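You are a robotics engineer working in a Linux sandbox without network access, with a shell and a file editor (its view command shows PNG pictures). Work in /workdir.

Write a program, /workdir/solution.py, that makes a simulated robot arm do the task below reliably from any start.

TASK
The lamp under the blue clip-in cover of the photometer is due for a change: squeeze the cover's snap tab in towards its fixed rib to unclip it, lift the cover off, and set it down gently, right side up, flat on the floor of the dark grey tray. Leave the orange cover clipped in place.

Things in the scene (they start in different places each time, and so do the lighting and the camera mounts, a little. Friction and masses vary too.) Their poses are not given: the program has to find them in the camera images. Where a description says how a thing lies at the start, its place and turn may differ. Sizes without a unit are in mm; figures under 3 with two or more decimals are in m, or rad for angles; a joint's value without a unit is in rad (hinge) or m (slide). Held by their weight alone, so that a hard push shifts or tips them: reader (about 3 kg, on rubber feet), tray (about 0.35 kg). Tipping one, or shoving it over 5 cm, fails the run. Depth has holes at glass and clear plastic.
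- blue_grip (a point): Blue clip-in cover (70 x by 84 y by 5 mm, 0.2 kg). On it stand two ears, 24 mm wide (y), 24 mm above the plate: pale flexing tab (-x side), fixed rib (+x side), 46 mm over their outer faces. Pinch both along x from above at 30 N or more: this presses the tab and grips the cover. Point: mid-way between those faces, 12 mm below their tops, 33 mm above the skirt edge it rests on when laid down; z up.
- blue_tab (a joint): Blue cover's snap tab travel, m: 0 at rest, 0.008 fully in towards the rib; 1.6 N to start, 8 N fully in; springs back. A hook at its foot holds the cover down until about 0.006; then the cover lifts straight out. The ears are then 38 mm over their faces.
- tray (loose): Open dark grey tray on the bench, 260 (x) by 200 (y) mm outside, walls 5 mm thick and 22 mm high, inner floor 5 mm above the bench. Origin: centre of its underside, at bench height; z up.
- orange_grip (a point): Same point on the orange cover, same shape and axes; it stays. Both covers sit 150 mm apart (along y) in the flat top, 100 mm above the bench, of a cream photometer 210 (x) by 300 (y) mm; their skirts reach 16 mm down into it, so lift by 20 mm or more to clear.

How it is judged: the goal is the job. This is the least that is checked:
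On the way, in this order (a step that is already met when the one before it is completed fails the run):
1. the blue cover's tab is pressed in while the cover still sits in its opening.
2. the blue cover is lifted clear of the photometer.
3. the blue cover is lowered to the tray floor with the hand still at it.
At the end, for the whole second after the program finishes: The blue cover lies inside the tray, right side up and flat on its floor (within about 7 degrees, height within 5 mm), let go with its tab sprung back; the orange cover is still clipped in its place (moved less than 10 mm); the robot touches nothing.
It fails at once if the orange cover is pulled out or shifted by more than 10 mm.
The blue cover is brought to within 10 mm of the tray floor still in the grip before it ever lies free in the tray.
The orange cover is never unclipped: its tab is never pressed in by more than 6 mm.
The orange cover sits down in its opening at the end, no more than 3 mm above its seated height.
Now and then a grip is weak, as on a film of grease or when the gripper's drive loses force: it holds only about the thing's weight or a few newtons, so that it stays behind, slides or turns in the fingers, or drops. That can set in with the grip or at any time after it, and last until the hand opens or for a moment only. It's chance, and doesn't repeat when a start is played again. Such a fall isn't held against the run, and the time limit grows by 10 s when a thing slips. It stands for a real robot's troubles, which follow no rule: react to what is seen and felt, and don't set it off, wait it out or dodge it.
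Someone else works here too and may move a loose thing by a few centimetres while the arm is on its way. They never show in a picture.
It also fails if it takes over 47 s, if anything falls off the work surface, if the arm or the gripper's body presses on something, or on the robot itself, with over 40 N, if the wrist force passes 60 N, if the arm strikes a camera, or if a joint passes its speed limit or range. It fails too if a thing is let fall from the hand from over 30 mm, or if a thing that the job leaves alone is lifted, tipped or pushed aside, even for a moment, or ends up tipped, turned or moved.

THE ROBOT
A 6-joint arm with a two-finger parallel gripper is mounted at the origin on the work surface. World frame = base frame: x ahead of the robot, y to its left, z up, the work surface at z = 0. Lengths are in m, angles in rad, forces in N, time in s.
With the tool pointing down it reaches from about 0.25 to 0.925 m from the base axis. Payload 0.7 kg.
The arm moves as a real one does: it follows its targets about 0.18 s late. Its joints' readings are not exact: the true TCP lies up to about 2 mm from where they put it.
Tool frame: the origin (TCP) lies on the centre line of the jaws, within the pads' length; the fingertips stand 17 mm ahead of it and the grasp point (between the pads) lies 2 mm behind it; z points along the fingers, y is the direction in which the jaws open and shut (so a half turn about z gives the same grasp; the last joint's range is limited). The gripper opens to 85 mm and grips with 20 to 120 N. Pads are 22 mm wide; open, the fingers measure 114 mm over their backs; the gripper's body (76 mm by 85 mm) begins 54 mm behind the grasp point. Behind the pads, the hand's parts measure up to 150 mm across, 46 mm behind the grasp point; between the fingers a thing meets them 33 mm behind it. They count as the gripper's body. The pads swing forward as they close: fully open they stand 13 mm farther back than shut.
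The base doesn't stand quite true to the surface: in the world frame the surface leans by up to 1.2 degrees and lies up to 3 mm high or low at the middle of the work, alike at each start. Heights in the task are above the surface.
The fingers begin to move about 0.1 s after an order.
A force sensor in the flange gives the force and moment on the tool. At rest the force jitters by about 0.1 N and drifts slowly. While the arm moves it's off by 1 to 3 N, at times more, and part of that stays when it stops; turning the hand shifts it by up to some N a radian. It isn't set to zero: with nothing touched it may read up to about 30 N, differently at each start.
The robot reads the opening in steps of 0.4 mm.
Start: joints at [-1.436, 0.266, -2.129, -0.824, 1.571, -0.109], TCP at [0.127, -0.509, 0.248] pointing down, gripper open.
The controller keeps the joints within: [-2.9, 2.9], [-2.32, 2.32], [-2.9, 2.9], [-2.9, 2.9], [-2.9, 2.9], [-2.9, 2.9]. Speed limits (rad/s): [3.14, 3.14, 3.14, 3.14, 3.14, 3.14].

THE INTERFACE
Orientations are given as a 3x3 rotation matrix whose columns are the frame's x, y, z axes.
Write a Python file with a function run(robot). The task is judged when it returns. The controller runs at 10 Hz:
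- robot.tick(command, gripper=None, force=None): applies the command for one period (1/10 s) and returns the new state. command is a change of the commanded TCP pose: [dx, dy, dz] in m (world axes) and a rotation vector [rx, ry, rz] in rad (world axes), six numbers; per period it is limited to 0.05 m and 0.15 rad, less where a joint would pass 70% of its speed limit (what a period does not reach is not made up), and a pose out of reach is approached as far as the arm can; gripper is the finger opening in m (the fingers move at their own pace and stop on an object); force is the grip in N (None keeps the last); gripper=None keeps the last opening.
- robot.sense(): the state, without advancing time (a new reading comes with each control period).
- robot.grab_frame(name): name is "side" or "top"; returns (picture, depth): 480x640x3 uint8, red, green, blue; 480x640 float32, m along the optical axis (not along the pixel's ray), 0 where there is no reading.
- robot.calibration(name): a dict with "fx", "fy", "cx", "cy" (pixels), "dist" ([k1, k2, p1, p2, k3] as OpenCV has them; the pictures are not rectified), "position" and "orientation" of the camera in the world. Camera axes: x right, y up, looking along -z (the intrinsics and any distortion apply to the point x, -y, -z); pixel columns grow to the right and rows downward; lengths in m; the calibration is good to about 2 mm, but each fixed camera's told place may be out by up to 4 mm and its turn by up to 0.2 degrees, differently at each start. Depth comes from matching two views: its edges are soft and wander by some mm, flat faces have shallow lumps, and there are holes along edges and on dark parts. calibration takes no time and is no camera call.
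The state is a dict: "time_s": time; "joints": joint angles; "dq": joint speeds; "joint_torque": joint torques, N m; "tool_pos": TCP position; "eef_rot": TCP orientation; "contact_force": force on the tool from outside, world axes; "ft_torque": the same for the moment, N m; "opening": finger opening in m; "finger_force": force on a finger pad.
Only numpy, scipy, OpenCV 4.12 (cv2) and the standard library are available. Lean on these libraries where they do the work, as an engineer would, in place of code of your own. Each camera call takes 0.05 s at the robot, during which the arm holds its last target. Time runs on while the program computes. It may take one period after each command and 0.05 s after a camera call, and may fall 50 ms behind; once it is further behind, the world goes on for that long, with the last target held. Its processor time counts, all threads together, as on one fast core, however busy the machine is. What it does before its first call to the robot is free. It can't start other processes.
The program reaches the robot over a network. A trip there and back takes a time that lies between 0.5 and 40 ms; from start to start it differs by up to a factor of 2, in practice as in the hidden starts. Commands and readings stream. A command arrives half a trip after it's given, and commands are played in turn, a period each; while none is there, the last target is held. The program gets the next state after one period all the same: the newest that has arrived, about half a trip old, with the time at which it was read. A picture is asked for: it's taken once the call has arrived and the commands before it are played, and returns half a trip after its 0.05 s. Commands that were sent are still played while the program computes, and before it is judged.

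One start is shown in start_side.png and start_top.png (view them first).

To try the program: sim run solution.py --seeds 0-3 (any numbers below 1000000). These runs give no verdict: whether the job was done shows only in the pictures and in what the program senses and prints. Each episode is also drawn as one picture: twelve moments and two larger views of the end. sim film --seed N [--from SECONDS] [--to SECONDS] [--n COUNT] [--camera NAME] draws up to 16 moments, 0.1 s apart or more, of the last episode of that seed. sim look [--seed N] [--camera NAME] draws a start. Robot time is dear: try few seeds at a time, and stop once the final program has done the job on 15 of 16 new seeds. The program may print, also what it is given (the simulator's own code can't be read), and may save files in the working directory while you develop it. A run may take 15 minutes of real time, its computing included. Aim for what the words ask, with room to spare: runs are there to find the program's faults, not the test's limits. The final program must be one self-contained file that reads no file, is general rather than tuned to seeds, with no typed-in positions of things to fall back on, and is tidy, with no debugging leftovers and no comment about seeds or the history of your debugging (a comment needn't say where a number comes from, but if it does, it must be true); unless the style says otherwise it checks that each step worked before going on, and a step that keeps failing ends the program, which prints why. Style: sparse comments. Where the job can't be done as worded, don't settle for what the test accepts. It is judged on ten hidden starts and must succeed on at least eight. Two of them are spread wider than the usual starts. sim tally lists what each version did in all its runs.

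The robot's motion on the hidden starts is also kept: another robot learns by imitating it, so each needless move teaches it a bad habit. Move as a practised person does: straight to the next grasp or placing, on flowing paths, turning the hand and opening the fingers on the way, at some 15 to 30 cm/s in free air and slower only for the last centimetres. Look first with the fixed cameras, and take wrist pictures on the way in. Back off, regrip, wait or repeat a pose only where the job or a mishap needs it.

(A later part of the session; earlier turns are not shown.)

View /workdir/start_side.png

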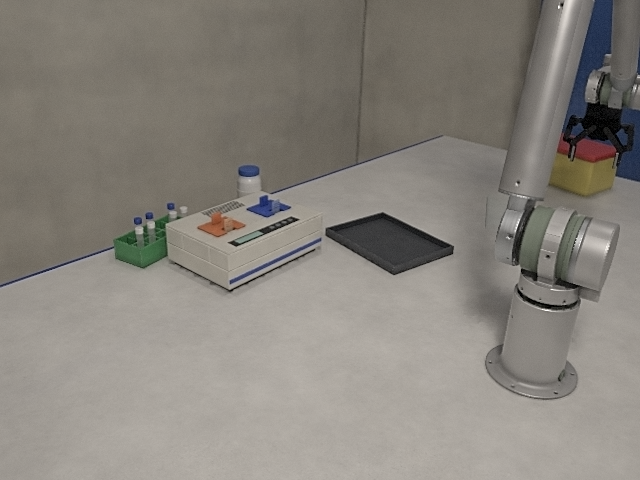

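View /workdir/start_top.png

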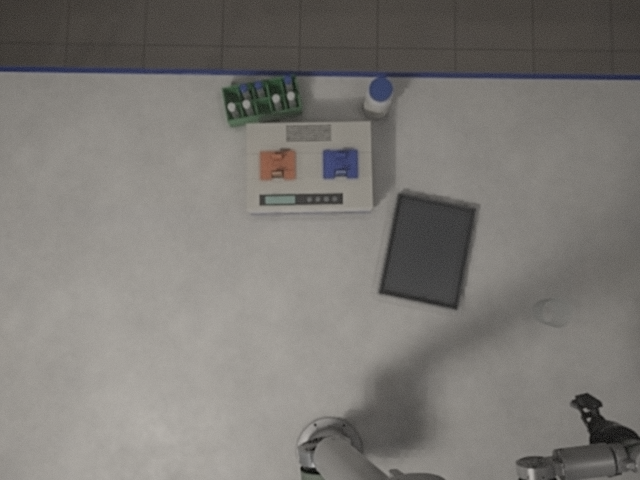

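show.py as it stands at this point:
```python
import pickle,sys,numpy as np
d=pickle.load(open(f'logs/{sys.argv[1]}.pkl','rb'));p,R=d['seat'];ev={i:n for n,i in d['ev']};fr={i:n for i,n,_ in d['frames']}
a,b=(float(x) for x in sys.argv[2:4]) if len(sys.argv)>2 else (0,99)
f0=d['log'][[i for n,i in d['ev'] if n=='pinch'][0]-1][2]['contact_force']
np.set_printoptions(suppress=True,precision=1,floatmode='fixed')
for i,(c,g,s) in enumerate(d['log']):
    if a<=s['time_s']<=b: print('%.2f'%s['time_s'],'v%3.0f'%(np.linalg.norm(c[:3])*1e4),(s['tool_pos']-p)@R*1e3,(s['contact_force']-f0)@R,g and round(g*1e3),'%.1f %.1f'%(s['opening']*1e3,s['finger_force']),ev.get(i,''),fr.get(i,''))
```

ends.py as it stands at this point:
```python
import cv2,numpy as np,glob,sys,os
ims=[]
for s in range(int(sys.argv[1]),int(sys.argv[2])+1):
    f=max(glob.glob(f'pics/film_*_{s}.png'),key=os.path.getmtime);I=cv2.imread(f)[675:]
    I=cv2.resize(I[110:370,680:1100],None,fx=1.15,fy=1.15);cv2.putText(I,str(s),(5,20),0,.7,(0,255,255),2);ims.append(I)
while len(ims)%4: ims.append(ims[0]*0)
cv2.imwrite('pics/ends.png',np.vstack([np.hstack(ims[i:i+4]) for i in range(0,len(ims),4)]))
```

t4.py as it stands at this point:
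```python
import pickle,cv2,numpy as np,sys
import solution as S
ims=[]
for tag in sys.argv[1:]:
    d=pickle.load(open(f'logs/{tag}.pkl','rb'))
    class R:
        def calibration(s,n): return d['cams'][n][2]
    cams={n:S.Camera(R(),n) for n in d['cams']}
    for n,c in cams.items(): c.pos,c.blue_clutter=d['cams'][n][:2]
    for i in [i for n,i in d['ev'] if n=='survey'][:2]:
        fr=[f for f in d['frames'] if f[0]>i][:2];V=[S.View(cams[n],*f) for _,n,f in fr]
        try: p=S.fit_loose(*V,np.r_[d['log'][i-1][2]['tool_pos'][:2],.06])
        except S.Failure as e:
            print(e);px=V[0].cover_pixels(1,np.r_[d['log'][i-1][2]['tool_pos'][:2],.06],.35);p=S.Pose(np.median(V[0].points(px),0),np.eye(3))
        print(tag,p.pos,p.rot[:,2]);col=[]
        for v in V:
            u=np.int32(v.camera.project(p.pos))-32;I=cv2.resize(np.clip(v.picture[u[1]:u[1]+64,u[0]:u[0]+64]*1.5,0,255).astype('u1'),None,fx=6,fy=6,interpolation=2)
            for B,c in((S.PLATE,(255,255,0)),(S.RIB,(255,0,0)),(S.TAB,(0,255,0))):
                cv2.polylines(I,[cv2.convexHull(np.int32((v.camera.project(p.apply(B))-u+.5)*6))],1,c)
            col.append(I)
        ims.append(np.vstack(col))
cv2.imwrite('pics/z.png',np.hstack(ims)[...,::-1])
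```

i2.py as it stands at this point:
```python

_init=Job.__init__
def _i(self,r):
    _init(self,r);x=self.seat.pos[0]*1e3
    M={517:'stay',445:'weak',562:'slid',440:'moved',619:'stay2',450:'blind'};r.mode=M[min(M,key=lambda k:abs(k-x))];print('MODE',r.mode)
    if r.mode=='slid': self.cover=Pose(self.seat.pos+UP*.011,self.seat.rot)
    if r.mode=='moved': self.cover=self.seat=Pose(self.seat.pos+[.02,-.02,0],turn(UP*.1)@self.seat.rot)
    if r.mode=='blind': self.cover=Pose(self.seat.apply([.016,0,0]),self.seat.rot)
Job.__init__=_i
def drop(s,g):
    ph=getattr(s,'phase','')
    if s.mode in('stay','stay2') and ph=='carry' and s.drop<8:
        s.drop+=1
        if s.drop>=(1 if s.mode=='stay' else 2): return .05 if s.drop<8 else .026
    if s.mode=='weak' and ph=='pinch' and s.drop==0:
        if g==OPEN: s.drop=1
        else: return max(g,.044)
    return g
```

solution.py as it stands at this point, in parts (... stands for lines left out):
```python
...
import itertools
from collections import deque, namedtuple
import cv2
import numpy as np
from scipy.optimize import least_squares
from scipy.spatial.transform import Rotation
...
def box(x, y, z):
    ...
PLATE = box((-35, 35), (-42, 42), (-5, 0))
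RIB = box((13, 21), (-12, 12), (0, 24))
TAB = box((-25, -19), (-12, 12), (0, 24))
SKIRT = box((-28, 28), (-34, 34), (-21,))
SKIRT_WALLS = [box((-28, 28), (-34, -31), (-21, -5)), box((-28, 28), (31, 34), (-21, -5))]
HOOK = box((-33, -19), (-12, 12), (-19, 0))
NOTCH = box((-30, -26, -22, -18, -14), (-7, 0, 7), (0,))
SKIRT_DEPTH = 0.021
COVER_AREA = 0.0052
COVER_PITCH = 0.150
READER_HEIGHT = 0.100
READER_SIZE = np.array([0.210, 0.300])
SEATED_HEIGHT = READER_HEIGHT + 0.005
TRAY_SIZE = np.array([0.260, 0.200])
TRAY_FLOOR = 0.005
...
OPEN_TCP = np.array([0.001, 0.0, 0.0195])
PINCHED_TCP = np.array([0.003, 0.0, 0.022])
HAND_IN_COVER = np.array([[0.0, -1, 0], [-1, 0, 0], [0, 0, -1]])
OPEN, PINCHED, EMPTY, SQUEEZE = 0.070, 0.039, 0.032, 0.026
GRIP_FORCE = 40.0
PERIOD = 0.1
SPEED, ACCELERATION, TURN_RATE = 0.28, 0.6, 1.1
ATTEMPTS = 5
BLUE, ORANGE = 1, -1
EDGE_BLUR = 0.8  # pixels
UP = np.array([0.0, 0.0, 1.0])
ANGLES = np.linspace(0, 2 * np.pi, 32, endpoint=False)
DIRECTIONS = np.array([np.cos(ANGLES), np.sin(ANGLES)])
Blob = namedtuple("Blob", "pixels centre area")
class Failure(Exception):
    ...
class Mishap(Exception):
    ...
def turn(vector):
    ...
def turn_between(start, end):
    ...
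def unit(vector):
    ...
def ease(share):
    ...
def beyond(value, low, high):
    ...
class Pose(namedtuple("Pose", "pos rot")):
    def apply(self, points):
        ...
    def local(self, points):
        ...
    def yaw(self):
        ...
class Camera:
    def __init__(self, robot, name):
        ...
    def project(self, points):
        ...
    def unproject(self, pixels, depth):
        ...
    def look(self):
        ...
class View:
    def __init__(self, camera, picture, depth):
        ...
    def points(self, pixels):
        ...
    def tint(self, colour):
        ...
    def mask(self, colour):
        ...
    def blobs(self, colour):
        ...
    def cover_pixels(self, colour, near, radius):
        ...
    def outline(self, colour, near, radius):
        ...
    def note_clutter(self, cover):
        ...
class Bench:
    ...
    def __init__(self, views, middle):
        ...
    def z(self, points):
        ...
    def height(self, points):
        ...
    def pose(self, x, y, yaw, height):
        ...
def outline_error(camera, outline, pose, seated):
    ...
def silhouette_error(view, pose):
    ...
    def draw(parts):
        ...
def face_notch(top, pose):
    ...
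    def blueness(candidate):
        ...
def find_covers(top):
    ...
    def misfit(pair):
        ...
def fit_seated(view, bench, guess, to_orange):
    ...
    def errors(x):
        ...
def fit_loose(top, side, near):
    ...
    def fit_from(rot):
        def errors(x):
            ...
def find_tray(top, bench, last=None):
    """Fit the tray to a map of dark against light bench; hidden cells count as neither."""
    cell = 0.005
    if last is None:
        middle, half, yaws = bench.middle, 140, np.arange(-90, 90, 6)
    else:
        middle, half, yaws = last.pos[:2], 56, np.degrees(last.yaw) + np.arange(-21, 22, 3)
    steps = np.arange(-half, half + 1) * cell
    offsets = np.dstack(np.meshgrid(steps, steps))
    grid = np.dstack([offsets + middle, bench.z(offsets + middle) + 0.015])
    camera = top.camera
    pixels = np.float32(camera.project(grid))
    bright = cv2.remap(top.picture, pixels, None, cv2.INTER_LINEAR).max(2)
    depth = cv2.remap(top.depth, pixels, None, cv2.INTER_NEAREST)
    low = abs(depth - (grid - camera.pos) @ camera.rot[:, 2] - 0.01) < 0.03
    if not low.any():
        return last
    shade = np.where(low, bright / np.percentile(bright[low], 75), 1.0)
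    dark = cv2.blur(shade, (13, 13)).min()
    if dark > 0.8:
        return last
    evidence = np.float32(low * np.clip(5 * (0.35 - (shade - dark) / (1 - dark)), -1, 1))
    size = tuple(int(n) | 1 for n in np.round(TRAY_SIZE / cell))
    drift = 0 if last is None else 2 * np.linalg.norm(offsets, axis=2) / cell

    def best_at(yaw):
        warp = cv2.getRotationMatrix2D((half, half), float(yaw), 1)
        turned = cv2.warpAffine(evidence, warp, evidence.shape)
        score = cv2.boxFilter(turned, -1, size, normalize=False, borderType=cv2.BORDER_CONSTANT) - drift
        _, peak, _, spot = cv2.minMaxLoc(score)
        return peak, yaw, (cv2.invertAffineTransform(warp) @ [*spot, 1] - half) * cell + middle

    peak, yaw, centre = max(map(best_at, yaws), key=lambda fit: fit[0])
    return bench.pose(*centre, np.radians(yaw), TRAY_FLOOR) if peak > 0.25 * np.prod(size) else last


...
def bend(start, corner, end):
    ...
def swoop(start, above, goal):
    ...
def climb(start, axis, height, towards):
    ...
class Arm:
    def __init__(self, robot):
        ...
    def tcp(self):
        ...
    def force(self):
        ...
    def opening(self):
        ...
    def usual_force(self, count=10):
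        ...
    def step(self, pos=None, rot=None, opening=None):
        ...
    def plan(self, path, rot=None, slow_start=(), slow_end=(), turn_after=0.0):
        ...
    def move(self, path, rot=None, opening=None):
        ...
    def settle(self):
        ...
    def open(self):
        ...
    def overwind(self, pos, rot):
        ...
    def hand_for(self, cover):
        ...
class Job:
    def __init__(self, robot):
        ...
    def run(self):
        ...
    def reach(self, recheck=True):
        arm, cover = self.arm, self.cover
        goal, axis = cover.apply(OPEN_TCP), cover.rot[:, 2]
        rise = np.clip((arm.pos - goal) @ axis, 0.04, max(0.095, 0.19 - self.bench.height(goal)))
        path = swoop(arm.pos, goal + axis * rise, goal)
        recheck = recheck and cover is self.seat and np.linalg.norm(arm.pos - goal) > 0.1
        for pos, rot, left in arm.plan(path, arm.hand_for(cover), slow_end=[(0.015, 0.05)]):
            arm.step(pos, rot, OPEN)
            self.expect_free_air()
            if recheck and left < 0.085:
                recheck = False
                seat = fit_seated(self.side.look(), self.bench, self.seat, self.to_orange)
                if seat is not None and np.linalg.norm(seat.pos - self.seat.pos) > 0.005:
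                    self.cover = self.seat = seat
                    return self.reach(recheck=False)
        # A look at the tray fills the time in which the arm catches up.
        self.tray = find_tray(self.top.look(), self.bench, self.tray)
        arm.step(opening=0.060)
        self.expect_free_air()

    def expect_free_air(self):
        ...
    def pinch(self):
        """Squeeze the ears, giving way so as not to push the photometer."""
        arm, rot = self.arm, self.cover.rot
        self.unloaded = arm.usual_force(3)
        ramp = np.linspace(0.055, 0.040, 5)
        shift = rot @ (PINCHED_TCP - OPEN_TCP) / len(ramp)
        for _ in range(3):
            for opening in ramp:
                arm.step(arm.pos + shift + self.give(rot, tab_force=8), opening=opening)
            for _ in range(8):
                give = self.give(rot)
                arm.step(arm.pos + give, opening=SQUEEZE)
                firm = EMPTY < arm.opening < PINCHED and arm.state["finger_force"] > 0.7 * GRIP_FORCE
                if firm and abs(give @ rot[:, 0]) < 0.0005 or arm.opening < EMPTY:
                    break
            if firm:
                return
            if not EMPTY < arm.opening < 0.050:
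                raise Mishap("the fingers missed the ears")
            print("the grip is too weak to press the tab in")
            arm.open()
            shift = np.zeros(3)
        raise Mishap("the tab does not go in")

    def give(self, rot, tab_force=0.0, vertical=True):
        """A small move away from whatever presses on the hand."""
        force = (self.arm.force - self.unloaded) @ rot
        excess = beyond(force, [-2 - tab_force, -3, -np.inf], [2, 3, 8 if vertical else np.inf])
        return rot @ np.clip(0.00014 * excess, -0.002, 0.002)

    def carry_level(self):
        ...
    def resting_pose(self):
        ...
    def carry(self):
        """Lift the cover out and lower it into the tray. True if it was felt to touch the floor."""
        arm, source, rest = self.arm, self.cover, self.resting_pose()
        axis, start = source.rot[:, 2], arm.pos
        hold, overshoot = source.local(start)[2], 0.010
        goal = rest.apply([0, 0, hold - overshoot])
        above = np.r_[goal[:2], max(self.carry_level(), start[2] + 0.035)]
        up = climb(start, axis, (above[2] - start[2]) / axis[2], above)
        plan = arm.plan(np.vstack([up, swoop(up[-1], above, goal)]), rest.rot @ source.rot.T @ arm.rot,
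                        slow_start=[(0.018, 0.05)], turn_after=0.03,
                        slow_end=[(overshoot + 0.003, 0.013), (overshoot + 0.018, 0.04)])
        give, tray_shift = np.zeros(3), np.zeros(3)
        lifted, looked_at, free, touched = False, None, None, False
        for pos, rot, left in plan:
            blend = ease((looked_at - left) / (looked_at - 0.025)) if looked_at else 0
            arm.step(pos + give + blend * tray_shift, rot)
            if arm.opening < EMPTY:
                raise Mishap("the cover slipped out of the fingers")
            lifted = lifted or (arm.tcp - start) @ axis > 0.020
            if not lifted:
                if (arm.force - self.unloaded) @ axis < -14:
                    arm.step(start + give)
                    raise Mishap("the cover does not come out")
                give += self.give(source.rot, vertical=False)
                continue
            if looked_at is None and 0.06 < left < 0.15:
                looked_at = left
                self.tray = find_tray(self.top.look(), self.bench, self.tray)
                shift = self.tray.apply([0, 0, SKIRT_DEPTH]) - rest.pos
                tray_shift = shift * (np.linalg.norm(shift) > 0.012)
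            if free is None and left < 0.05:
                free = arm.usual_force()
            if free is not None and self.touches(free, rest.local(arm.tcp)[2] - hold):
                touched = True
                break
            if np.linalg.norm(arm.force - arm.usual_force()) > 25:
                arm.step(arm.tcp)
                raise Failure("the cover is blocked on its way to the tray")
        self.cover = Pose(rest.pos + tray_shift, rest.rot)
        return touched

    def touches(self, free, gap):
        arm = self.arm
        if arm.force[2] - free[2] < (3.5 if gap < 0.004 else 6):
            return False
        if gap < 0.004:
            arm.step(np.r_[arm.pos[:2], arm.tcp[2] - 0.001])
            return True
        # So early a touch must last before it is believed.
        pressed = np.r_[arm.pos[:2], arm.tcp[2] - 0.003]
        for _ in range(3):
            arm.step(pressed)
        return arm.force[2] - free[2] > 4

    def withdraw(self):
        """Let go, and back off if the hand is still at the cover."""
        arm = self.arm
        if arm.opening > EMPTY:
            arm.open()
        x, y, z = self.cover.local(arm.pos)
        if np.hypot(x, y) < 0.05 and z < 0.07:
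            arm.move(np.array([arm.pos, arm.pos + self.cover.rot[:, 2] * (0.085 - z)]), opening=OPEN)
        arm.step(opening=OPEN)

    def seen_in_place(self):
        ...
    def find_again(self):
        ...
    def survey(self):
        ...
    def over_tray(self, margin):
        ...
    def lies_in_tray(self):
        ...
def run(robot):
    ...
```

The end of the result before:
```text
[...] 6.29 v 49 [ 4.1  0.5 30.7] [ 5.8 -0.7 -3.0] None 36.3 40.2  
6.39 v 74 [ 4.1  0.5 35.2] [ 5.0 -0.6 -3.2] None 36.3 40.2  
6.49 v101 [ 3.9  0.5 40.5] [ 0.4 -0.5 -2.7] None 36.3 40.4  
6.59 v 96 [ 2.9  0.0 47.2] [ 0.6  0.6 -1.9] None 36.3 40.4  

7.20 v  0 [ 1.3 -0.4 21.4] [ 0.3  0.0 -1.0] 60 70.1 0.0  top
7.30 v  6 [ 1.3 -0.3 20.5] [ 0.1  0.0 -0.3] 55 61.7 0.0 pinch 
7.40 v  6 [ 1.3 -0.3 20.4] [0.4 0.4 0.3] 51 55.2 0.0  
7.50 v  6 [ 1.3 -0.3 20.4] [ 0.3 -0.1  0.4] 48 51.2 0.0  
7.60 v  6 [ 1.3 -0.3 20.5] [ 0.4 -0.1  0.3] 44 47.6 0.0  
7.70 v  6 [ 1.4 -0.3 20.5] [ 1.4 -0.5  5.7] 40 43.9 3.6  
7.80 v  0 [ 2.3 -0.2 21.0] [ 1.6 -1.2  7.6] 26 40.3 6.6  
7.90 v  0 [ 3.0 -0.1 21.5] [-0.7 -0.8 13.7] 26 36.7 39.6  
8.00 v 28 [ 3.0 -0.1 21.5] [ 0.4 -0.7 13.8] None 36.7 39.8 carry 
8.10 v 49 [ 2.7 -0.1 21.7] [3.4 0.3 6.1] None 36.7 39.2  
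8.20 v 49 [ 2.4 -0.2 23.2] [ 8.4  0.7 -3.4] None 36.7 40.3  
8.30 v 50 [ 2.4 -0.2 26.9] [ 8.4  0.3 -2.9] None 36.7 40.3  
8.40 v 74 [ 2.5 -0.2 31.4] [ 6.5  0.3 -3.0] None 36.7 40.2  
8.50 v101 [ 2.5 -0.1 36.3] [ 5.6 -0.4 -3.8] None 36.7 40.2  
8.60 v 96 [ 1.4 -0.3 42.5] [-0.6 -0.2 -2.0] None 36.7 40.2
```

```bash
cd /workdir; python - <<'E'
s=open('solution.py').read()
def rep(a,b):
    global s
    assert s.count(a)==1,a
    s=s.replace(a,b)
def between(a,b,new):
    global s
    i=s.index(a);j=s.index(b,i);s=s[:i]+new+s[j:]
rep("(overshoot + 0.018, 0.04)","(overshoot + 0.021, 0.022)")
rep("slow_end=[(0.015, 0.05)]","slow_end=[(0.016, 0.04)]")
rep("0.00014 * excess","0.00018 * excess")
rep('''opening=opening)
            for _ in range(8):''','''opening=opening)
                for _ in range(3):
                    give = self.give(rot, tab_force=8)
                    if abs(give @ rot[:, 0]) < 0.0007:
                        break
                    arm.step(arm.pos + give)
            for _ in range(8):''')
rep("abs(give @ rot[:, 0]) < 0.0005 or arm.opening < EMPTY","abs(give @ rot[:, 0]) < 0.0006 or arm.opening < EMPTY")
rep("if firm and abs(give @ rot[:, 0]) < 0.0006 or","if (firm and abs(give @ rot[:, 0]) < 0.0006) or")
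rep('''        give, tray_shift = np.zeros(3), np.zeros(3)
''','''        # The hand drifts towards the base as it starts upward.
        give, tray_shift = 0.0015 * unit(start * [1, 1, 0]), np.zeros(3)
''')
between("    def touches(","    def withdraw(",'''    def touches(self, free, gap):
        """Whether the cover has landed, `gap` above where it should. Takes the pressure off if so."""
        arm = self.arm
        push = arm.force[2] - free[2]
        if push < (3.5 if gap < 0.004 else 6):
            return False
        if gap > 0.004 and push < 12:
            # A light touch this early must last before it is believed.
            pressed = np.r_[arm.pos[:2], arm.tcp[2] - 0.003]
            for _ in range(3):
                arm.step(pressed)
            if arm.force[2] - free[2] < 4:
                return False
        arm.step(np.r_[arm.pos[:2], arm.tcp[2] - 0.001])
        return True

''')
open('solution.py','w').write(s)
E
sed -i "s/M={517.*};r.mode/M={562:'slid',625:'none',450:'off',563.4:'none'};r.mode/" i2.py
sed -i "s/^Job.__init__=_i/    if r.mode=='off': self.cover=Pose(self.seat.apply([-.004,0,0]),self.seat.rot)\nJob.__init__=_i/" i2.py
python mk.py i2.py; sim run dev.py --seeds 12-12 | grep -v drawn;sim run dev.py --seeds 18-18 | grep -v drawn; sim tally | tail -2; sim run dev.py --seeds 15-15 | grep -v drawn; sim tally | tail -2; python show.py 625_-332 3.3 5.4; echo;python show.py 450_114 3.9 6.4; echo; python show.py 562_-152 4 5;python show.py 562_-152 6.7 7.9
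```

```text
seed 12: ran (10.3 s)
  peaks (forces smoothed over 0.04 s; joint_speed as a share of its limit): {'wrist_N': 29.63, 'joint_speed': 0.3}
  printed:
    MODE slid
    reach None t3.5 cover [ 562. -152.  115.] yaw -20 tilt 0 tray [430. 135.] tcp [ 1.1 -0.3 21.3] q6 1.55
    pinch None t4.2 cover [ 562. -152.  115.] yaw -20 tilt 0 tray [430. 135.] tcp [ 3.4 -0.4 21.7] q6 1.55
    carry True t7.7 cover [430. 135.  27.] yaw -20 tilt 0 tray [425. 136.] tcp [ 4.2  1.3 31.5] q6 2.09
    seen_in_place True t8.8 cover [430. 135.  27.] yaw -20 tilt 0 tray [425. 136.] tcp [-0.4 -1.  80.2] q6 2.09
    The blue cover lies in the tray.
    log 562_-152
1 run
seed 18: ran (12.05 s)
  peaks (forces smoothed over 0.04 s; joint_speed as a share of its limit): {'wrist_N': 11.28, 'joint_speed': 0.34}; upsets: ['tray was moved 35 mm at 7.1 s']
  printed:
    MODE none
    reach None t3.5 cover [ 625. -332.  106.] yaw -34 tilt 0 tray [609. 169.] tcp [ 1.3 -0.3 21.4] q6 1.60
    pinch None t4.5 cover [ 625. -332.  106.] yaw -34 tilt 0 tray [609. 169.] tcp [ 8.1 -0.  23.4] q6 1.60
    carry True t9.4 cover [639. 179.  31.] yaw -34 tilt 0 tray [639. 179.] tcp [ 3.1  1.2 20.8] q6 2.35
    seen_in_place True t10.5 cover [639. 179.  31.] yaw -34 tilt 0 tray [634. 184.] tcp [ 1.4  0.1 79.9] q6 2.35
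    The blue cover lies in the tray.
    log 625_-332
1 run
version 7, dev.py: 2 runs, on seeds 12,18; peak wrist force 30 N, highest fall 0 mm, largest shift of a thing to be left alone 1 mm
The program as it stands hasn't run.
seed 15: ran (12.02 s)
  peaks (forces smoothed over 0.04 s; joint_speed as a share of its limit): {'wrist_N': 16.93, 'joint_speed': 0.38}
  printed:
    MODE off
    reach None t4.0 cover [447. 116. 108.] yaw -32 tilt 0 tray [ 474. -274.] tcp [ 1.2 -0.3 21.4] q6 2.25
    pinch None t5.2 cover [447. 116. 108.] yaw -32 tilt 0 tray [ 474. -274.] tcp [ 8.2  1.6 22.6] q6 2.24
    carry True t9.4 cover [ 474. -274.   28.] yaw -32 tilt 0 tray [ 474. -274.] tcp [ 5.7  0.6 21.5] q6 1.50
    seen_in_place True t10.5 cover [ 474. -274.   28.] yaw -32 tilt 0 tray [ 474. -274.] tcp [ 1.7  0.7 78.8] q6 1.50
    The blue cover lies in the tray.
    log 450_114
1 run
version 7, dev.py: 3 runs, on seeds 12,15,18; peak wrist force 30 N, highest fall 0 mm, largest shift of a thing to be left alone 2 mm
The program as it stands hasn't run.
3.45 v  0 [ 1.3 -0.3 21.4] [0.0 0.0 0.0] 60 70.1 0.0  top
3.55 v  6 [ 1.3 -0.3 20.5] [ 0.2  0.1 -0.0] 55 63.2 0.0 pinch 
3.65 v  6 [ 1.4 -0.2 20.5] [-0.3 -0.2 -0.1] 51 55.2 0.0  
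3.75 v  6 [ 2.1 -0.2 21.1] [ 7.5 -0.2  2.1] 48 51.5 3.7  
3.85 v 10 [ 3.3 -0.2 22.1] [11.0 -0.1  2.8] None 47.6 5.5  
3.95 v 16 [ 3.4 -0.2 22.2] [ 7.5 -1.0  1.9] None 47.6 3.9  
4.05 v 10 [ 3.5 -0.2 22.1] [ 5.2 -0.3  0.8] None 47.6 2.8  
4.15 v 11 [ 4.0 -0.2 21.5] [ 2.6 -0.2  1.9] 44 47.6 1.5  
4.25 v  7 [ 5.5 -0.1 22.0] [ 4.4 -1.2 -1.5] 40 43.9 5.0  
4.35 v  4 [ 7.0 -0.1 22.7] [ 7.3 -0.9 -2.4] 26 40.3 9.2  
4.45 v  9 [ 8.1 -0.0 23.4] [3.4 0.0 4.3] 26 36.3 42.2  
4.55 v  2 [ 8.1 -0.0 23.4] [ 3.3 -0.2  3.5] 26 36.3 41.8  
4.65 v 32 [ 8.3 -0.0 23.2] [0.9 0.1 6.2] None 36.3 42.6 carry 
4.75 v 49 [ 8.4 -0.0 23.1] [-0.1 -0.3  3.9] None 36.3 41.7  
4.85 v 50 [ 8.4  0.0 23.2] [ 1.6  0.0 -0.3] None 36.3 40.4  
4.95 v 50 [ 8.4 -0.0 24.0] [ 3.9 -0.0 -3.3] None 36.3 40.2  
5.05 v 77 [ 8.6  0.0 28.9] [ 0.9 -0.8 -3.2] None 36.3 40.2  
5.15 v136 [ 8.8  0.1 36.1] [-0.4 -0.5 -2.5] None 36.3 40.2  
5.25 v174 [ 9.4  0.1 45.9] [ 0.2  0.2 -3.3] None 36.3 40.2  
5.35 v141 [ 9.3  0.6 59.4] [ 0.6 -0.0 -2.4] None 36.3 40.2  

4.04 v  0 [-2.8 -0.3 21.4] [0.0 0.0 0.0] 60 70.1 0.0  top
4.14 v  6 [-2.8 -0.3 20.5] [-0.7 -0.5 -0.0] 55 61.7 0.0 pinch 
4.24 v  6 [-2.5 -0.1 20.6] [ 3.8 -0.3  0.8] 51 55.2 2.2  
4.34 v  9 [-1.3 -0.0 21.4] [12.0 -2.9  4.9] 48 51.5 6.1  
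4.44 v 19 [-0.8  0.2 21.7] [ 7.1 -2.7  6.0] None 47.6 3.9  
4.54 v 10 [-0.8  0.3 21.6] [ 7.0 -2.5  6.6] None 47.6 4.0  
4.64 v 10 [-0.7  0.4 21.4] [ 6.3 -3.0  5.2] None 47.6 3.3  
4.74 v 13 [-0.6  0.5 21.2] [ 5.6 -3.1  4.1] 44 47.6 2.8  
4.84 v  7 [ 1.0  1.0 21.8] [ 6.1 -2.1  3.3] None 43.9 6.4  
4.94 v  8 [ 1.2  1.0 21.7] [ 2.9 -1.3  7.7] None 43.9 4.7  
5.04 v  8 [ 1.3  1.0 21.5] [ 0.6 -1.3  6.9] 40 43.9 4.0  
5.14 v  0 [ 2.9  1.3 22.1] [ 4.0 -1.0  4.9] 26 40.3 8.2  
5.24 v  4 [ 4.2  1.6 22.6] [ 3.3 -3.0 13.9] 26 36.7 38.4  
5.34 v 32 [ 4.2  1.6 22.6] [ 3.4 -2.4 14.0] None 36.7 38.7 carry 
5.44 v 49 [ 4.4  1.7 22.6] [ 1.5 -3.6 15.4] None 36.7 38.6  
5.54 v 49 [ 4.1  1.5 23.4] [ 7.1  0.6 -2.7] None 36.3 40.2  
5.64 v 50 [ 4.2  1.1 26.3] [ 6.5  0.7 -3.9] None 36.3 40.2  
5.74 v 75 [ 4.3  0.9 30.6] [ 4.6  0.2 -3.4] None 36.3 40.1  
5.84 v101 [ 4.5  0.7 35.7] [ 2.0 -1.1 -4.2] None 36.3 40.2  
5.94 v 96 [ 5.7  0.4 43.7] [-0.4 -0.7 -3.5] None 36.3 40.3  
6.04 v142 [ 8.1 -1.4 52.8] [-1.5  1.2 -1.9] None 36.3 40.3  
6.14 v200 [13.2 -6.9 60.7] [-1.1  1.1 -1.6] None 36.3 40.3  
6.24 v257 [ 22.0 -17.6  66.4] [ 0.2  0.5 -0.2] None 36.3 40.3  
6.34 v274 [ 34.4 -32.5  69.8] [-1.1  1.1 -1.5] None 36.3 40.3  

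4.03 v  6 [ 1.4 -0.3 31.5] [ 0.1 -0.1  3.5] 40 43.9 3.4  
4.13 v  0 [ 2.2 -0.3 32.0] [ 1.3 -0.2  3.5] 26 40.3 6.8  
4.23 v  0 [ 3.3 -0.3 32.7] [ 0.0  0.7 10.9] 26 35.9 40.4  
4.33 v 33 [ 3.3 -0.3 32.7] [ 0.2 -0.7 10.9] None 35.9 40.1 carry 
4.43 v 50 [ 3.4 -0.3 32.7] [-0.3 -0.6  9.2] None 35.9 39.5  
4.53 v 50 [ 3.0 -0.3 33.6] [ 5.6 -0.0 -4.0] None 35.9 40.2  
4.63 v 50 [ 3.1 -0.3 37.5] [ 3.5 -0.2 -3.4] None 35.9 40.3  
4.73 v 74 [ 3.2 -0.2 43.2] [ 1.1  0.3 -3.1] None 35.9 40.3  
4.83 v 84 [ 3.4  0.0 49.6] [ 0.2 -0.8 -1.6] None 35.9 40.4  
4.93 v136 [ 3.0  1.4 57.1] [ 0.5  0.3 -2.0] None 35.9 40.4  
6.72 v 22 [-218.0  225.2  -25.3] [ 0.2 -0.1 -0.5] None 35.9 40.4  
6.82 v 22 [-218.3  225.5  -32.1] [ 0.6 -0.1 -1.6] None 35.9 40.4  
6.92 v 22 [-218.5  225.4  -36.2] [ 0.3  1.2 -1.0] None 35.9 40.4  
7.02 v 22 [-218.8  225.3  -39.4] [ 0.6  0.7 -1.1] None 35.9 40.4  
7.12 v 22 [-219.0  225.1  -42.2] [ 0.5 -0.1 -1.4] None 35.9 40.4  
7.22 v 22 [-219.1  225.0  -44.8] [-0.2 -0.0 -0.9] None 35.9 40.4  
7.32 v 22 [-219.0  225.1  -47.0] [-1.3 -2.1  8.7] None 35.9 43.5  
7.42 v 27 [-217.7  225.8  -47.4] [-4.0 -4.1 26.8] None 35.9 47.8  
7.52 v  0 [-217.3  226.1  -47.4] [-5.2 -4.2 29.1] None 35.9 48.4  
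7.62 v  0 [-217.3  226.1  -47.4] [-5.5 -3.9 28.6] None 35.9 48.4  
7.72 v 16 [-217.3  226.1  -47.5] [-5.4 -3.8 28.8] None 35.9 48.4  
7.82 v  0 [-217.3  226.1  -47.4] [-4.8 -3.5 29.6] 70 35.9 48.6 withdraw
```

```bash
cd /workdir; sed -i 's/middle, half, yaws = bench.middle, 140,/middle, half, yaws = top.camera.pos[:2], 140,/' solution.py; python t5.py | cut -d' ' -f1,10- | head -20; sed -n '/^# ---- The job/,$p' solution.py; awk 'length>120' solution.py; python -m pyflakes solution.py 2>&1 | head
```

```bash
cd /workdir; sim run solution.py --seeds 100-115 | grep -v -e drawn -e printed; sim tally | tail -2; python ends.py 100 115
```

View /workdir/pics/ends.png

```text
406_-258 0.35] ['0.3/0', '0.1/0', '0.3/0', '0.9/0', '0.4/0']
432_-38 0.21] ['0.1/0', '0.2/0', '0.3/0', '0.1/0', '0.2/0']
440_-186 [0.02, 0.04] ['0.3/1', '0.0/0', '0.2/0', '0.1/0', '0.2/0']
440_-187 [0.0, 0.04] ['0.3/0', '0.1/0', '0.2/0', '0.7/0', '0.2/0']
445_34 0.15] ['0.1/0', '0.1/0', '0.8/0', '1.2/1', '0.1/0']
450_114 0.24] ['0.5/0', '0.2/0', '0.5/0', '1.0/1', '0.2/0']
516_126 0.03] ['0.3/0', '0.1/0', '0.3/0', '1.2/0', '0.1/0']
517_73 0.0] ['0.3/0', '0.0/0', '0.2/0', '0.2/0', '0.2/0']
546_-69 [0.06, 0.05] ['0.4/0', '0.2/0', '0.4/0', '0.9/5', '0.0/0']
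562_-152 6.25] ['0.3/0', '0.3/0', '1.1/1', '1.0/1', '0.1/0']
563_284 0.24] ['0.3/0', '0.0/0', '0.1/0', '0.4/0', '0.1/0']
575_-221 [0.0, 0.0] ['0.2/0', '0.2/0', '0.3/0', '0.9/0', '0.2/0']
583_-242 [0.05, 0.1] ['0.4/0', '0.2/0', '0.2/0', '0.3/1', '0.1/0']
616_236 0.05] ['0.4/0', '0.1/0', '0.6/0', '0.6/0', '0.2/0']
619_-155 1.15] ['0.7/1', '0.1/0', '0.3/0', '1.7/0', '0.7/0']
625_-332 0.35] ['0.5/1', '0.2/0', '0.9/0', '0.5/1', '0.6/1']
676_115 0.0] ['0.2/0', '0.1/0', '0.4/0', '0.7/0', '0.1/0']
# ---- The job ----

class Job:
    def __init__(self, robot):
        self.arm = Arm(robot)
        self.top, self.side = Camera(robot, "top"), Camera(robot, "side")
        top, side = self.top.look(), self.side.look()
        blue, orange = find_covers(top)
        self.bench = Bench((top, side), blue)
        gap = orange - blue
        guess = face_notch(top, self.bench.pose(*blue[:2], np.arctan2(-gap[0], gap[1]), SEATED_HEIGHT))
        self.to_orange = np.array([0, np.sign(gap @ guess.rot[:, 1]) * COVER_PITCH, 0])
        by_top, by_side = (fit_seated(view, self.bench, guess, self.to_orange) for view in (top, side))
        if by_top is None:
            raise Failure("the covers do not look as they should")
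        self.seat = by_top
        if by_side is not None:
            # Average the cameras' mounting errors, and shift both to agree on the result.
            self.seat = Pose(0.65 * by_top.pos + 0.35 * by_side.pos, by_top.rot)
            self.top.pos += self.seat.pos - by_top.pos
            self.side.pos += self.seat.pos - by_side.pos
        self.cover = self.seat
        self.unloaded = self.arm.force
        for view in (top, side):
            view.note_clutter(self.seat)
        self.tray = find_tray(top, self.bench)
        if self.tray is None:
            raise Failure("the tray is not to be seen")

    def run(self):
        for _ in range(ATTEMPTS):
            try:
                self.reach()
                self.pinch()
                touched = self.carry()
            except Mishap as mishap:
                print(f"{self.arm.state['time_s']:.1f} s: {mishap}")
                self.withdraw()
                self.find_again()
                continue
            self.withdraw()
            if touched and self.seen_in_place():
                return
            self.survey()
            if self.lies_in_tray():
                return
            print("the cover does not lie flat in the tray")
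        raise Failure(f"the cover is not in the tray after {ATTEMPTS} attempts")

    def reach(self, recheck=True):
        arm, cover = self.arm, self.cover
        goal, axis = cover.apply(OPEN_TCP), cover.rot[:, 2]
        rise = np.clip((arm.pos - goal) @ axis, 0.04, max(0.095, 0.19 - self.bench.height(goal)))
        path = swoop(arm.pos, goal + axis * rise, goal)
        recheck = recheck and cover is self.seat and np.linalg.norm(arm.pos - goal) > 0.1
        for pos, rot, left in arm.plan(path, arm.hand_for(cover), slow_end=[(0.016, 0.04)]):
            arm.step(pos, rot, OPEN)
            self.expect_free_air()
            if recheck and left < 0.085:
                recheck = False
                seat = fit_seated(self.side.look(), self.bench, self.seat, self.to_orange)
                if seat is not None and np.linalg.norm(seat.pos - self.seat.pos) > 0.005:
                    self.cover = self.seat = seat
                    return self.reach(recheck=False)
        # A look at the tray fills the time in which the arm catches up.
        self.tray = find_tray(self.top.look(), self.bench, self.tray)
        arm.step(opening=0.060)
        self.expect_free_air()

    def expect_free_air(self):
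        if np.linalg.norm(self.arm.force - self.arm.usual_force()) > 10:
            self.arm.step(self.arm.tcp)
            raise Mishap("the hand met something on its way to the cover")

    def pinch(self):
        """Squeeze the ears, giving way so as not to push the photometer."""
        arm, rot = self.arm, self.cover.rot
        self.unloaded = arm.usual_force(3)
        ramp = np.linspace(0.055, 0.040, 5)
        shift = rot @ (PINCHED_TCP - OPEN_TCP) / len(ramp)
        for _ in range(3):
            for opening in ramp:
                arm.step(arm.pos + shift + self.give(rot, tab_force=8), opening=opening)
                for _ in range(3):
                    give = self.give(rot, tab_force=8)
                    if abs(give @ rot[:, 0]) < 0.0007:
                        break
                    arm.step(arm.pos + give)
            for _ in range(8):
                give = self.give(rot)
                arm.step(arm.pos + give, opening=SQUEEZE)
                firm = EMPTY < arm.opening < PINCHED and arm.state["finger_force"] > 0.7 * GRIP_FORCE
                if (firm and abs(give @ rot[:, 0]) < 0.0006) or arm.opening < EMPTY:
                    break
            if firm:
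                return
            if not EMPTY < arm.opening < 0.050:
                raise Mishap("the fingers missed the ears")
            print("the grip is too weak to press the tab in")
            arm.open()
            shift = np.zeros(3)
        raise Mishap("the tab does not go in")

    def give(self, rot, tab_force=0.0, vertical=True):
        """A small move away from whatever presses on the hand."""
        force = (self.arm.force - self.unloaded) @ rot
        excess = beyond(force, [-2 - tab_force, -3, -np.inf], [2, 3, 8 if vertical else np.inf])
        return rot @ np.clip(0.00018 * excess, -0.002, 0.002)

    def carry_level(self):
        """Height of the TCP that clears what lies on the way, even if the cover has slid in the fingers."""
        way = self.seat.local(np.linspace(self.arm.pos, self.tray.pos, 30))
        obstacle = 0.022
        if (abs(way - self.to_orange / 2)[:, :2] < READER_SIZE / 2 + 0.06).all(1).any():
            obstacle = READER_HEIGHT
        if np.hypot(*(way - self.to_orange)[:, :2].T).min() < 0.10:
            obstacle = SEATED_HEIGHT + 0.024
        return self.bench.z(self.arm.pos) + obstacle + SKIRT_DEPTH + PINCHED_TCP[2] + 0.032

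    def resting_pose(self):
        """Level in the middle of the tray, turned no more than the wrist needs."""
        rest = self.bench.pose(*self.tray.pos[:2], self.cover.yaw, TRAY_FLOOR + SKIRT_DEPTH)
        unwind = self.arm.overwind(rest.pos, rest.rot @ self.cover.rot.T @ self.arm.rot)
        return Pose(rest.pos, rest.rot @ turn(unwind * UP))

    def carry(self):
        """Lift the cover out and lower it into the tray. True if it was felt to touch the floor."""
        arm, source, rest = self.arm, self.cover, self.resting_pose()
        axis, start = source.rot[:, 2], arm.pos
        hold, overshoot = source.local(start)[2], 0.010
        goal = rest.apply([0, 0, hold - overshoot])
        above = np.r_[goal[:2], max(self.carry_level(), start[2] + 0.035)]
        up = climb(start, axis, (above[2] - start[2]) / axis[2], above)
        plan = arm.plan(np.vstack([up, swoop(up[-1], above, goal)]), rest.rot @ source.rot.T @ arm.rot,
                        slow_start=[(0.018, 0.05)], turn_after=0.03,
                        slow_end=[(overshoot + 0.003, 0.013), (overshoot + 0.021, 0.022)])
        # The hand drifts towards the base as it starts upward.
        give, tray_shift = 0.0015 * unit(start * [1, 1, 0]), np.zeros(3)
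        lifted, looked_at, free, touched = False, None, None, False
        for pos, rot, left in plan:
            blend = ease((looked_at - left) / (looked_at - 0.025)) if looked_at else 0
            arm.step(pos + give + blend * tray_shift, rot)
            if arm.opening < EMPTY:
                raise Mishap("the cover slipped out of the fingers")
            lifted = lifted or (arm.tcp - start) @ axis > 0.020
            if not lifted:
                if (arm.force - self.unloaded) @ axis < -14:
                    arm.step(start + give)
                    raise Mishap("the cover does not come out")
                give += self.give(source.rot, vertical=False)
                continue
            if looked_at is None and 0.06 < left < 0.15:
                looked_at = left
                self.tray = find_tray(self.top.look(), self.bench, self.tray)
                shift = self.tray.apply([0, 0, SKIRT_DEPTH]) - rest.pos
                tray_shift = shift * (np.linalg.norm(shift) > 0.012)
            if free is None and left < 0.05:
                free = arm.usual_force()
            if free is not None and self.touches(free, rest.local(arm.tcp)[2] - hold):
                touched = True
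                break
            if np.linalg.norm(arm.force - arm.usual_force()) > 25:
                arm.step(arm.tcp)
                raise Failure("the cover is blocked on its way to the tray")
        self.cover = Pose(rest.pos + tray_shift, rest.rot)
        return touched

    def touches(self, free, gap):
        """Whether the cover has landed, `gap` above where it should. Takes the pressure off if so."""
        arm = self.arm
        push = arm.force[2] - free[2]
        if push < (3.5 if gap < 0.004 else 6):
            return False
        if gap > 0.004 and push < 12:
            # A light touch this early must last before it is believed.
            pressed = np.r_[arm.pos[:2], arm.tcp[2] - 0.003]
            for _ in range(3):
                arm.step(pressed)
            if arm.force[2] - free[2] < 4:
                return False
        arm.step(np.r_[arm.pos[:2], arm.tcp[2] - 0.001])
        return True

    def withdraw(self):
        """Let go, and back off if the hand is still at the cover."""
        arm = self.arm
        if arm.opening > EMPTY:
            arm.open()
        x, y, z = self.cover.local(arm.pos)
        if np.hypot(x, y) < 0.05 and z < 0.07:
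            arm.move(np.array([arm.pos, arm.pos + self.cover.rot[:, 2] * (0.085 - z)]), opening=OPEN)
        arm.step(opening=OPEN)

    def seen_in_place(self):
        """Whether the cover shows where it was put, with the tray around it."""
        views = self.top.look(), self.side.look()
        self.tray = find_tray(views[0], self.bench, self.tray)
        outlines = [(view.camera, view.outline(BLUE, self.cover.pos, 0.1)) for view in views]
        excess = [outline_error(camera, outline, self.cover, False).max()
                  for camera, outline in outlines if outline is not None]
        return self.over_tray(0.01) and max(excess, default=np.inf) < 8

    def find_again(self):
        outline = self.side.look().outline(BLUE, self.seat.pos, 0.05)
        if outline is not None and np.mean(abs(outline_error(self.side, outline, self.seat, True))) < 1.0:
            self.cover = self.seat
        else:
            self.survey()

    def survey(self):
        """Swing the arm out of the top camera's way and find the blue cover."""
        arm, bench = self.arm, self.bench
        near = np.r_[arm.tcp[:2], 0.06]
        swing = np.copysign(0.22 / np.hypot(*near[:2]), near[1])
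        aside = turn(swing * UP) @ np.r_[near[:2], 0.25]
        upright = turn(np.cross(arm.rot[:, 2], -UP)) @ arm.rot
        arm.move(bend(arm.pos, np.r_[arm.pos[:2], max(0.25, arm.pos[2])], aside), turn(swing * UP) @ upright, OPEN)
        arm.settle()
        top = self.top.look()
        self.tray = find_tray(top, bench, self.tray)
        self.cover = cover = fit_loose(top, self.side.look(), near)
        if cover.rot[:, 2] @ bench.rot[:, 2] > np.cos(np.radians(7)):
            floor = TRAY_FLOOR if self.over_tray(0) else 0
            for height in (floor + SKIRT_DEPTH, SEATED_HEIGHT, READER_HEIGHT + SKIRT_DEPTH):
                if abs(bench.height(cover.pos) - height) < 0.006:
                    self.cover = bench.pose(*cover.pos[:2], cover.yaw, height)

    def over_tray(self, margin):
        corners = self.tray.local(self.cover.apply(SKIRT))
        return (abs(corners[:, :2]) < TRAY_SIZE / 2 - margin).all()

    def lies_in_tray(self):
        return self.over_tray(0.005) and abs(self.tray.local(self.cover.apply(SKIRT))[:, 2]).max() < 0.008


def run(robot):
    try:
        Job(robot).run()
        print("The blue cover lies in the tray.")
    except Failure as failure:
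        print(f"Stopped: {failure}.")
```

```text
seed 100: ran (12.57 s)
  peaks (forces smoothed over 0.04 s; joint_speed as a share of its limit): {'wrist_N': 10.89, 'joint_speed': 0.28}
    The blue cover lies in the tray.
seed 101: ran (11.13 s)
  peaks (forces smoothed over 0.04 s; joint_speed as a share of its limit): {'wrist_N': 15.17, 'joint_speed': 0.27}
    The blue cover lies in the tray.
seed 102: ran (11.75 s)
  peaks (forces smoothed over 0.04 s; joint_speed as a share of its limit): {'wrist_N': 17.67, 'joint_speed': 0.35}; upsets: ['tray was moved 26 mm at 6.5 s']
    The blue cover lies in the tray.
seed 103: ran (10.95 s)
  peaks (forces smoothed over 0.04 s; joint_speed as a share of its limit): {'wrist_N': 17.36, 'joint_speed': 0.18}; upsets: ['tray was moved 18 mm at 5.6 s']
    The blue cover lies in the tray.
seed 104: ran (12.82 s)
  peaks (forces smoothed over 0.04 s; joint_speed as a share of its limit): {'wrist_N': 14.59, 'joint_speed': 0.34}
    The blue cover lies in the tray.
seed 105: ran (11.92 s)
  peaks (forces smoothed over 0.04 s; joint_speed as a share of its limit): {'wrist_N': 10.71, 'joint_speed': 0.24}; upsets: ['tray was moved 29 mm at 7.0 s']
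    The blue cover lies in the tray.
seed 106: ran (11.55 s)
  peaks (forces smoothed over 0.04 s; joint_speed as a share of its limit): {'wrist_N': 14.19, 'joint_speed': 0.18}
    The blue cover lies in the tray.
seed 107: ran (12.75 s)
  peaks (forces smoothed over 0.04 s; joint_speed as a share of its limit): {'wrist_N': 17.95, 'joint_speed': 0.28}
    The blue cover lies in the tray.
seed 108: ran (12.67 s)
  peaks (forces smoothed over 0.04 s; joint_speed as a share of its limit): {'wrist_N': 20.23, 'joint_speed': 0.29}; upsets: ['tray was moved 27 mm at 7.4 s']
    The blue cover lies in the tray.
seed 109: ran (10.65 s)
  peaks (forces smoothed over 0.04 s; joint_speed as a share of its limit): {'wrist_N': 12.9, 'joint_speed': 0.3}
    The blue cover lies in the tray.
seed 110: ran (10.85 s)
  peaks (forces smoothed over 0.04 s; joint_speed as a share of its limit): {'wrist_N': 15.51, 'joint_speed': 0.22}
    The blue cover lies in the tray.
seed 111: ran (11.05 s)
  peaks (forces smoothed over 0.04 s; joint_speed as a share of its limit): {'wrist_N': 16.35, 'joint_speed': 0.22}
    The blue cover lies in the tray.
seed 112: ran (13.2 s)
  peaks (forces smoothed over 0.04 s; joint_speed as a share of its limit): {'wrist_N': 16.2, 'joint_speed': 0.31}
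    The blue cover lies in the tray.
seed 113: ran (12.29 s)
  peaks (forces smoothed over 0.04 s; joint_speed as a share of its limit): {'wrist_N': 12.48, 'joint_speed': 0.22}
    The blue cover lies in the tray.
seed 114: ran (10.78 s)
  peaks (forces smoothed over 0.04 s; joint_speed as a share of its limit): {'wrist_N': 14.69, 'joint_speed': 0.21}
    The blue cover lies in the tray.
seed 115: ran (11.05 s)
  peaks (forces smoothed over 0.04 s; joint_speed as a share of its limit): {'wrist_N': 22.91, 'joint_speed': 0.25}
    The blue cover lies in the tray.
16 run
version 7, dev.py: 3 runs, on seeds 12,15,18; peak wrist force 30 N, highest fall 0 mm, largest shift of a thing to be left alone 2 mm
version 8, solution.py as it stands: 16 runs, on seeds 100-115; peak wrist force 23 N, highest fall 0 mm, largest shift of a thing to be left alone 0 mm
```

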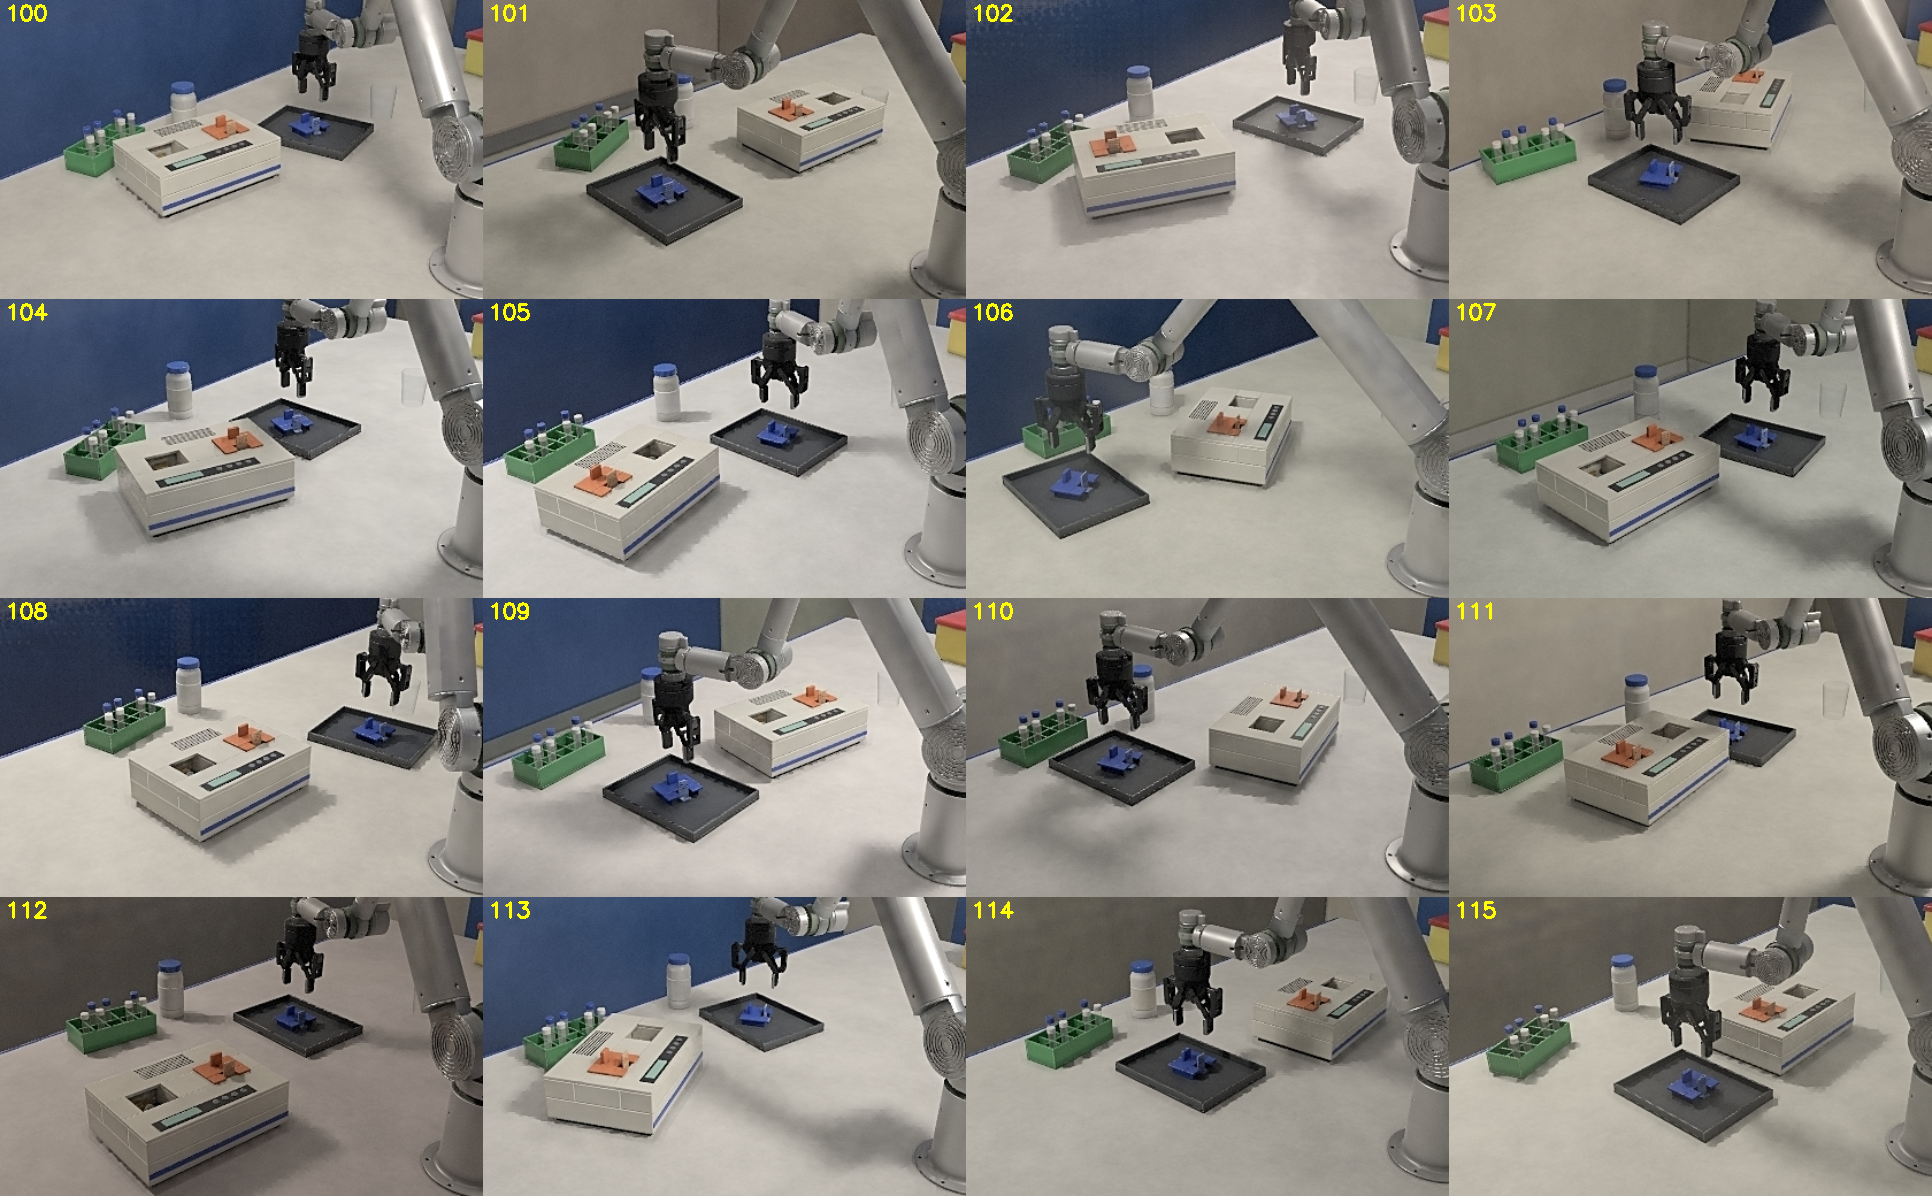

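```bash
cd /workdir; python t4.py 406_-258 516_126 546_-69 676_115; mkdir -p dev && mv data logs *.pkl grab.py v.py v2.py v3.py t?.py perc.py exp1.py mk.py show.py inj.py i?.py ends.py dev.py dev/; rm -rf __pycache__; ls; sim tally | tail -1
```

```text
406_-258 [ 0.4786813  -0.18117633  0.11915882] [-0.03100829 -0.03344426  0.99895944]
516_126 [0.52410454 0.12627468 0.11689929] [-0.30304285 -0.04194221  0.95205351]
546_-69 [0.57799848 0.22128263 0.02548643] [-0.02620737 -0.00848177  0.99962054]
the blue cover has overturned, and its ears cannot be reached
676_115 [ 0.67722795 -0.23745628  0.02628221] [0. 0. 1.]
the blue cover has overturned, and its ears cannot be reached
676_115 [ 0.66902688 -0.23611614  0.02454387] [0. 0. 1.]
dev
pics
solution.py
start_side.png
start_top.png
version 8, solution.py as it stands: 16 runs, on seeds 100-115; peak wrist force 23 N, highest fall 0 mm, largest shift of a thing to be left alone 0 mm
```

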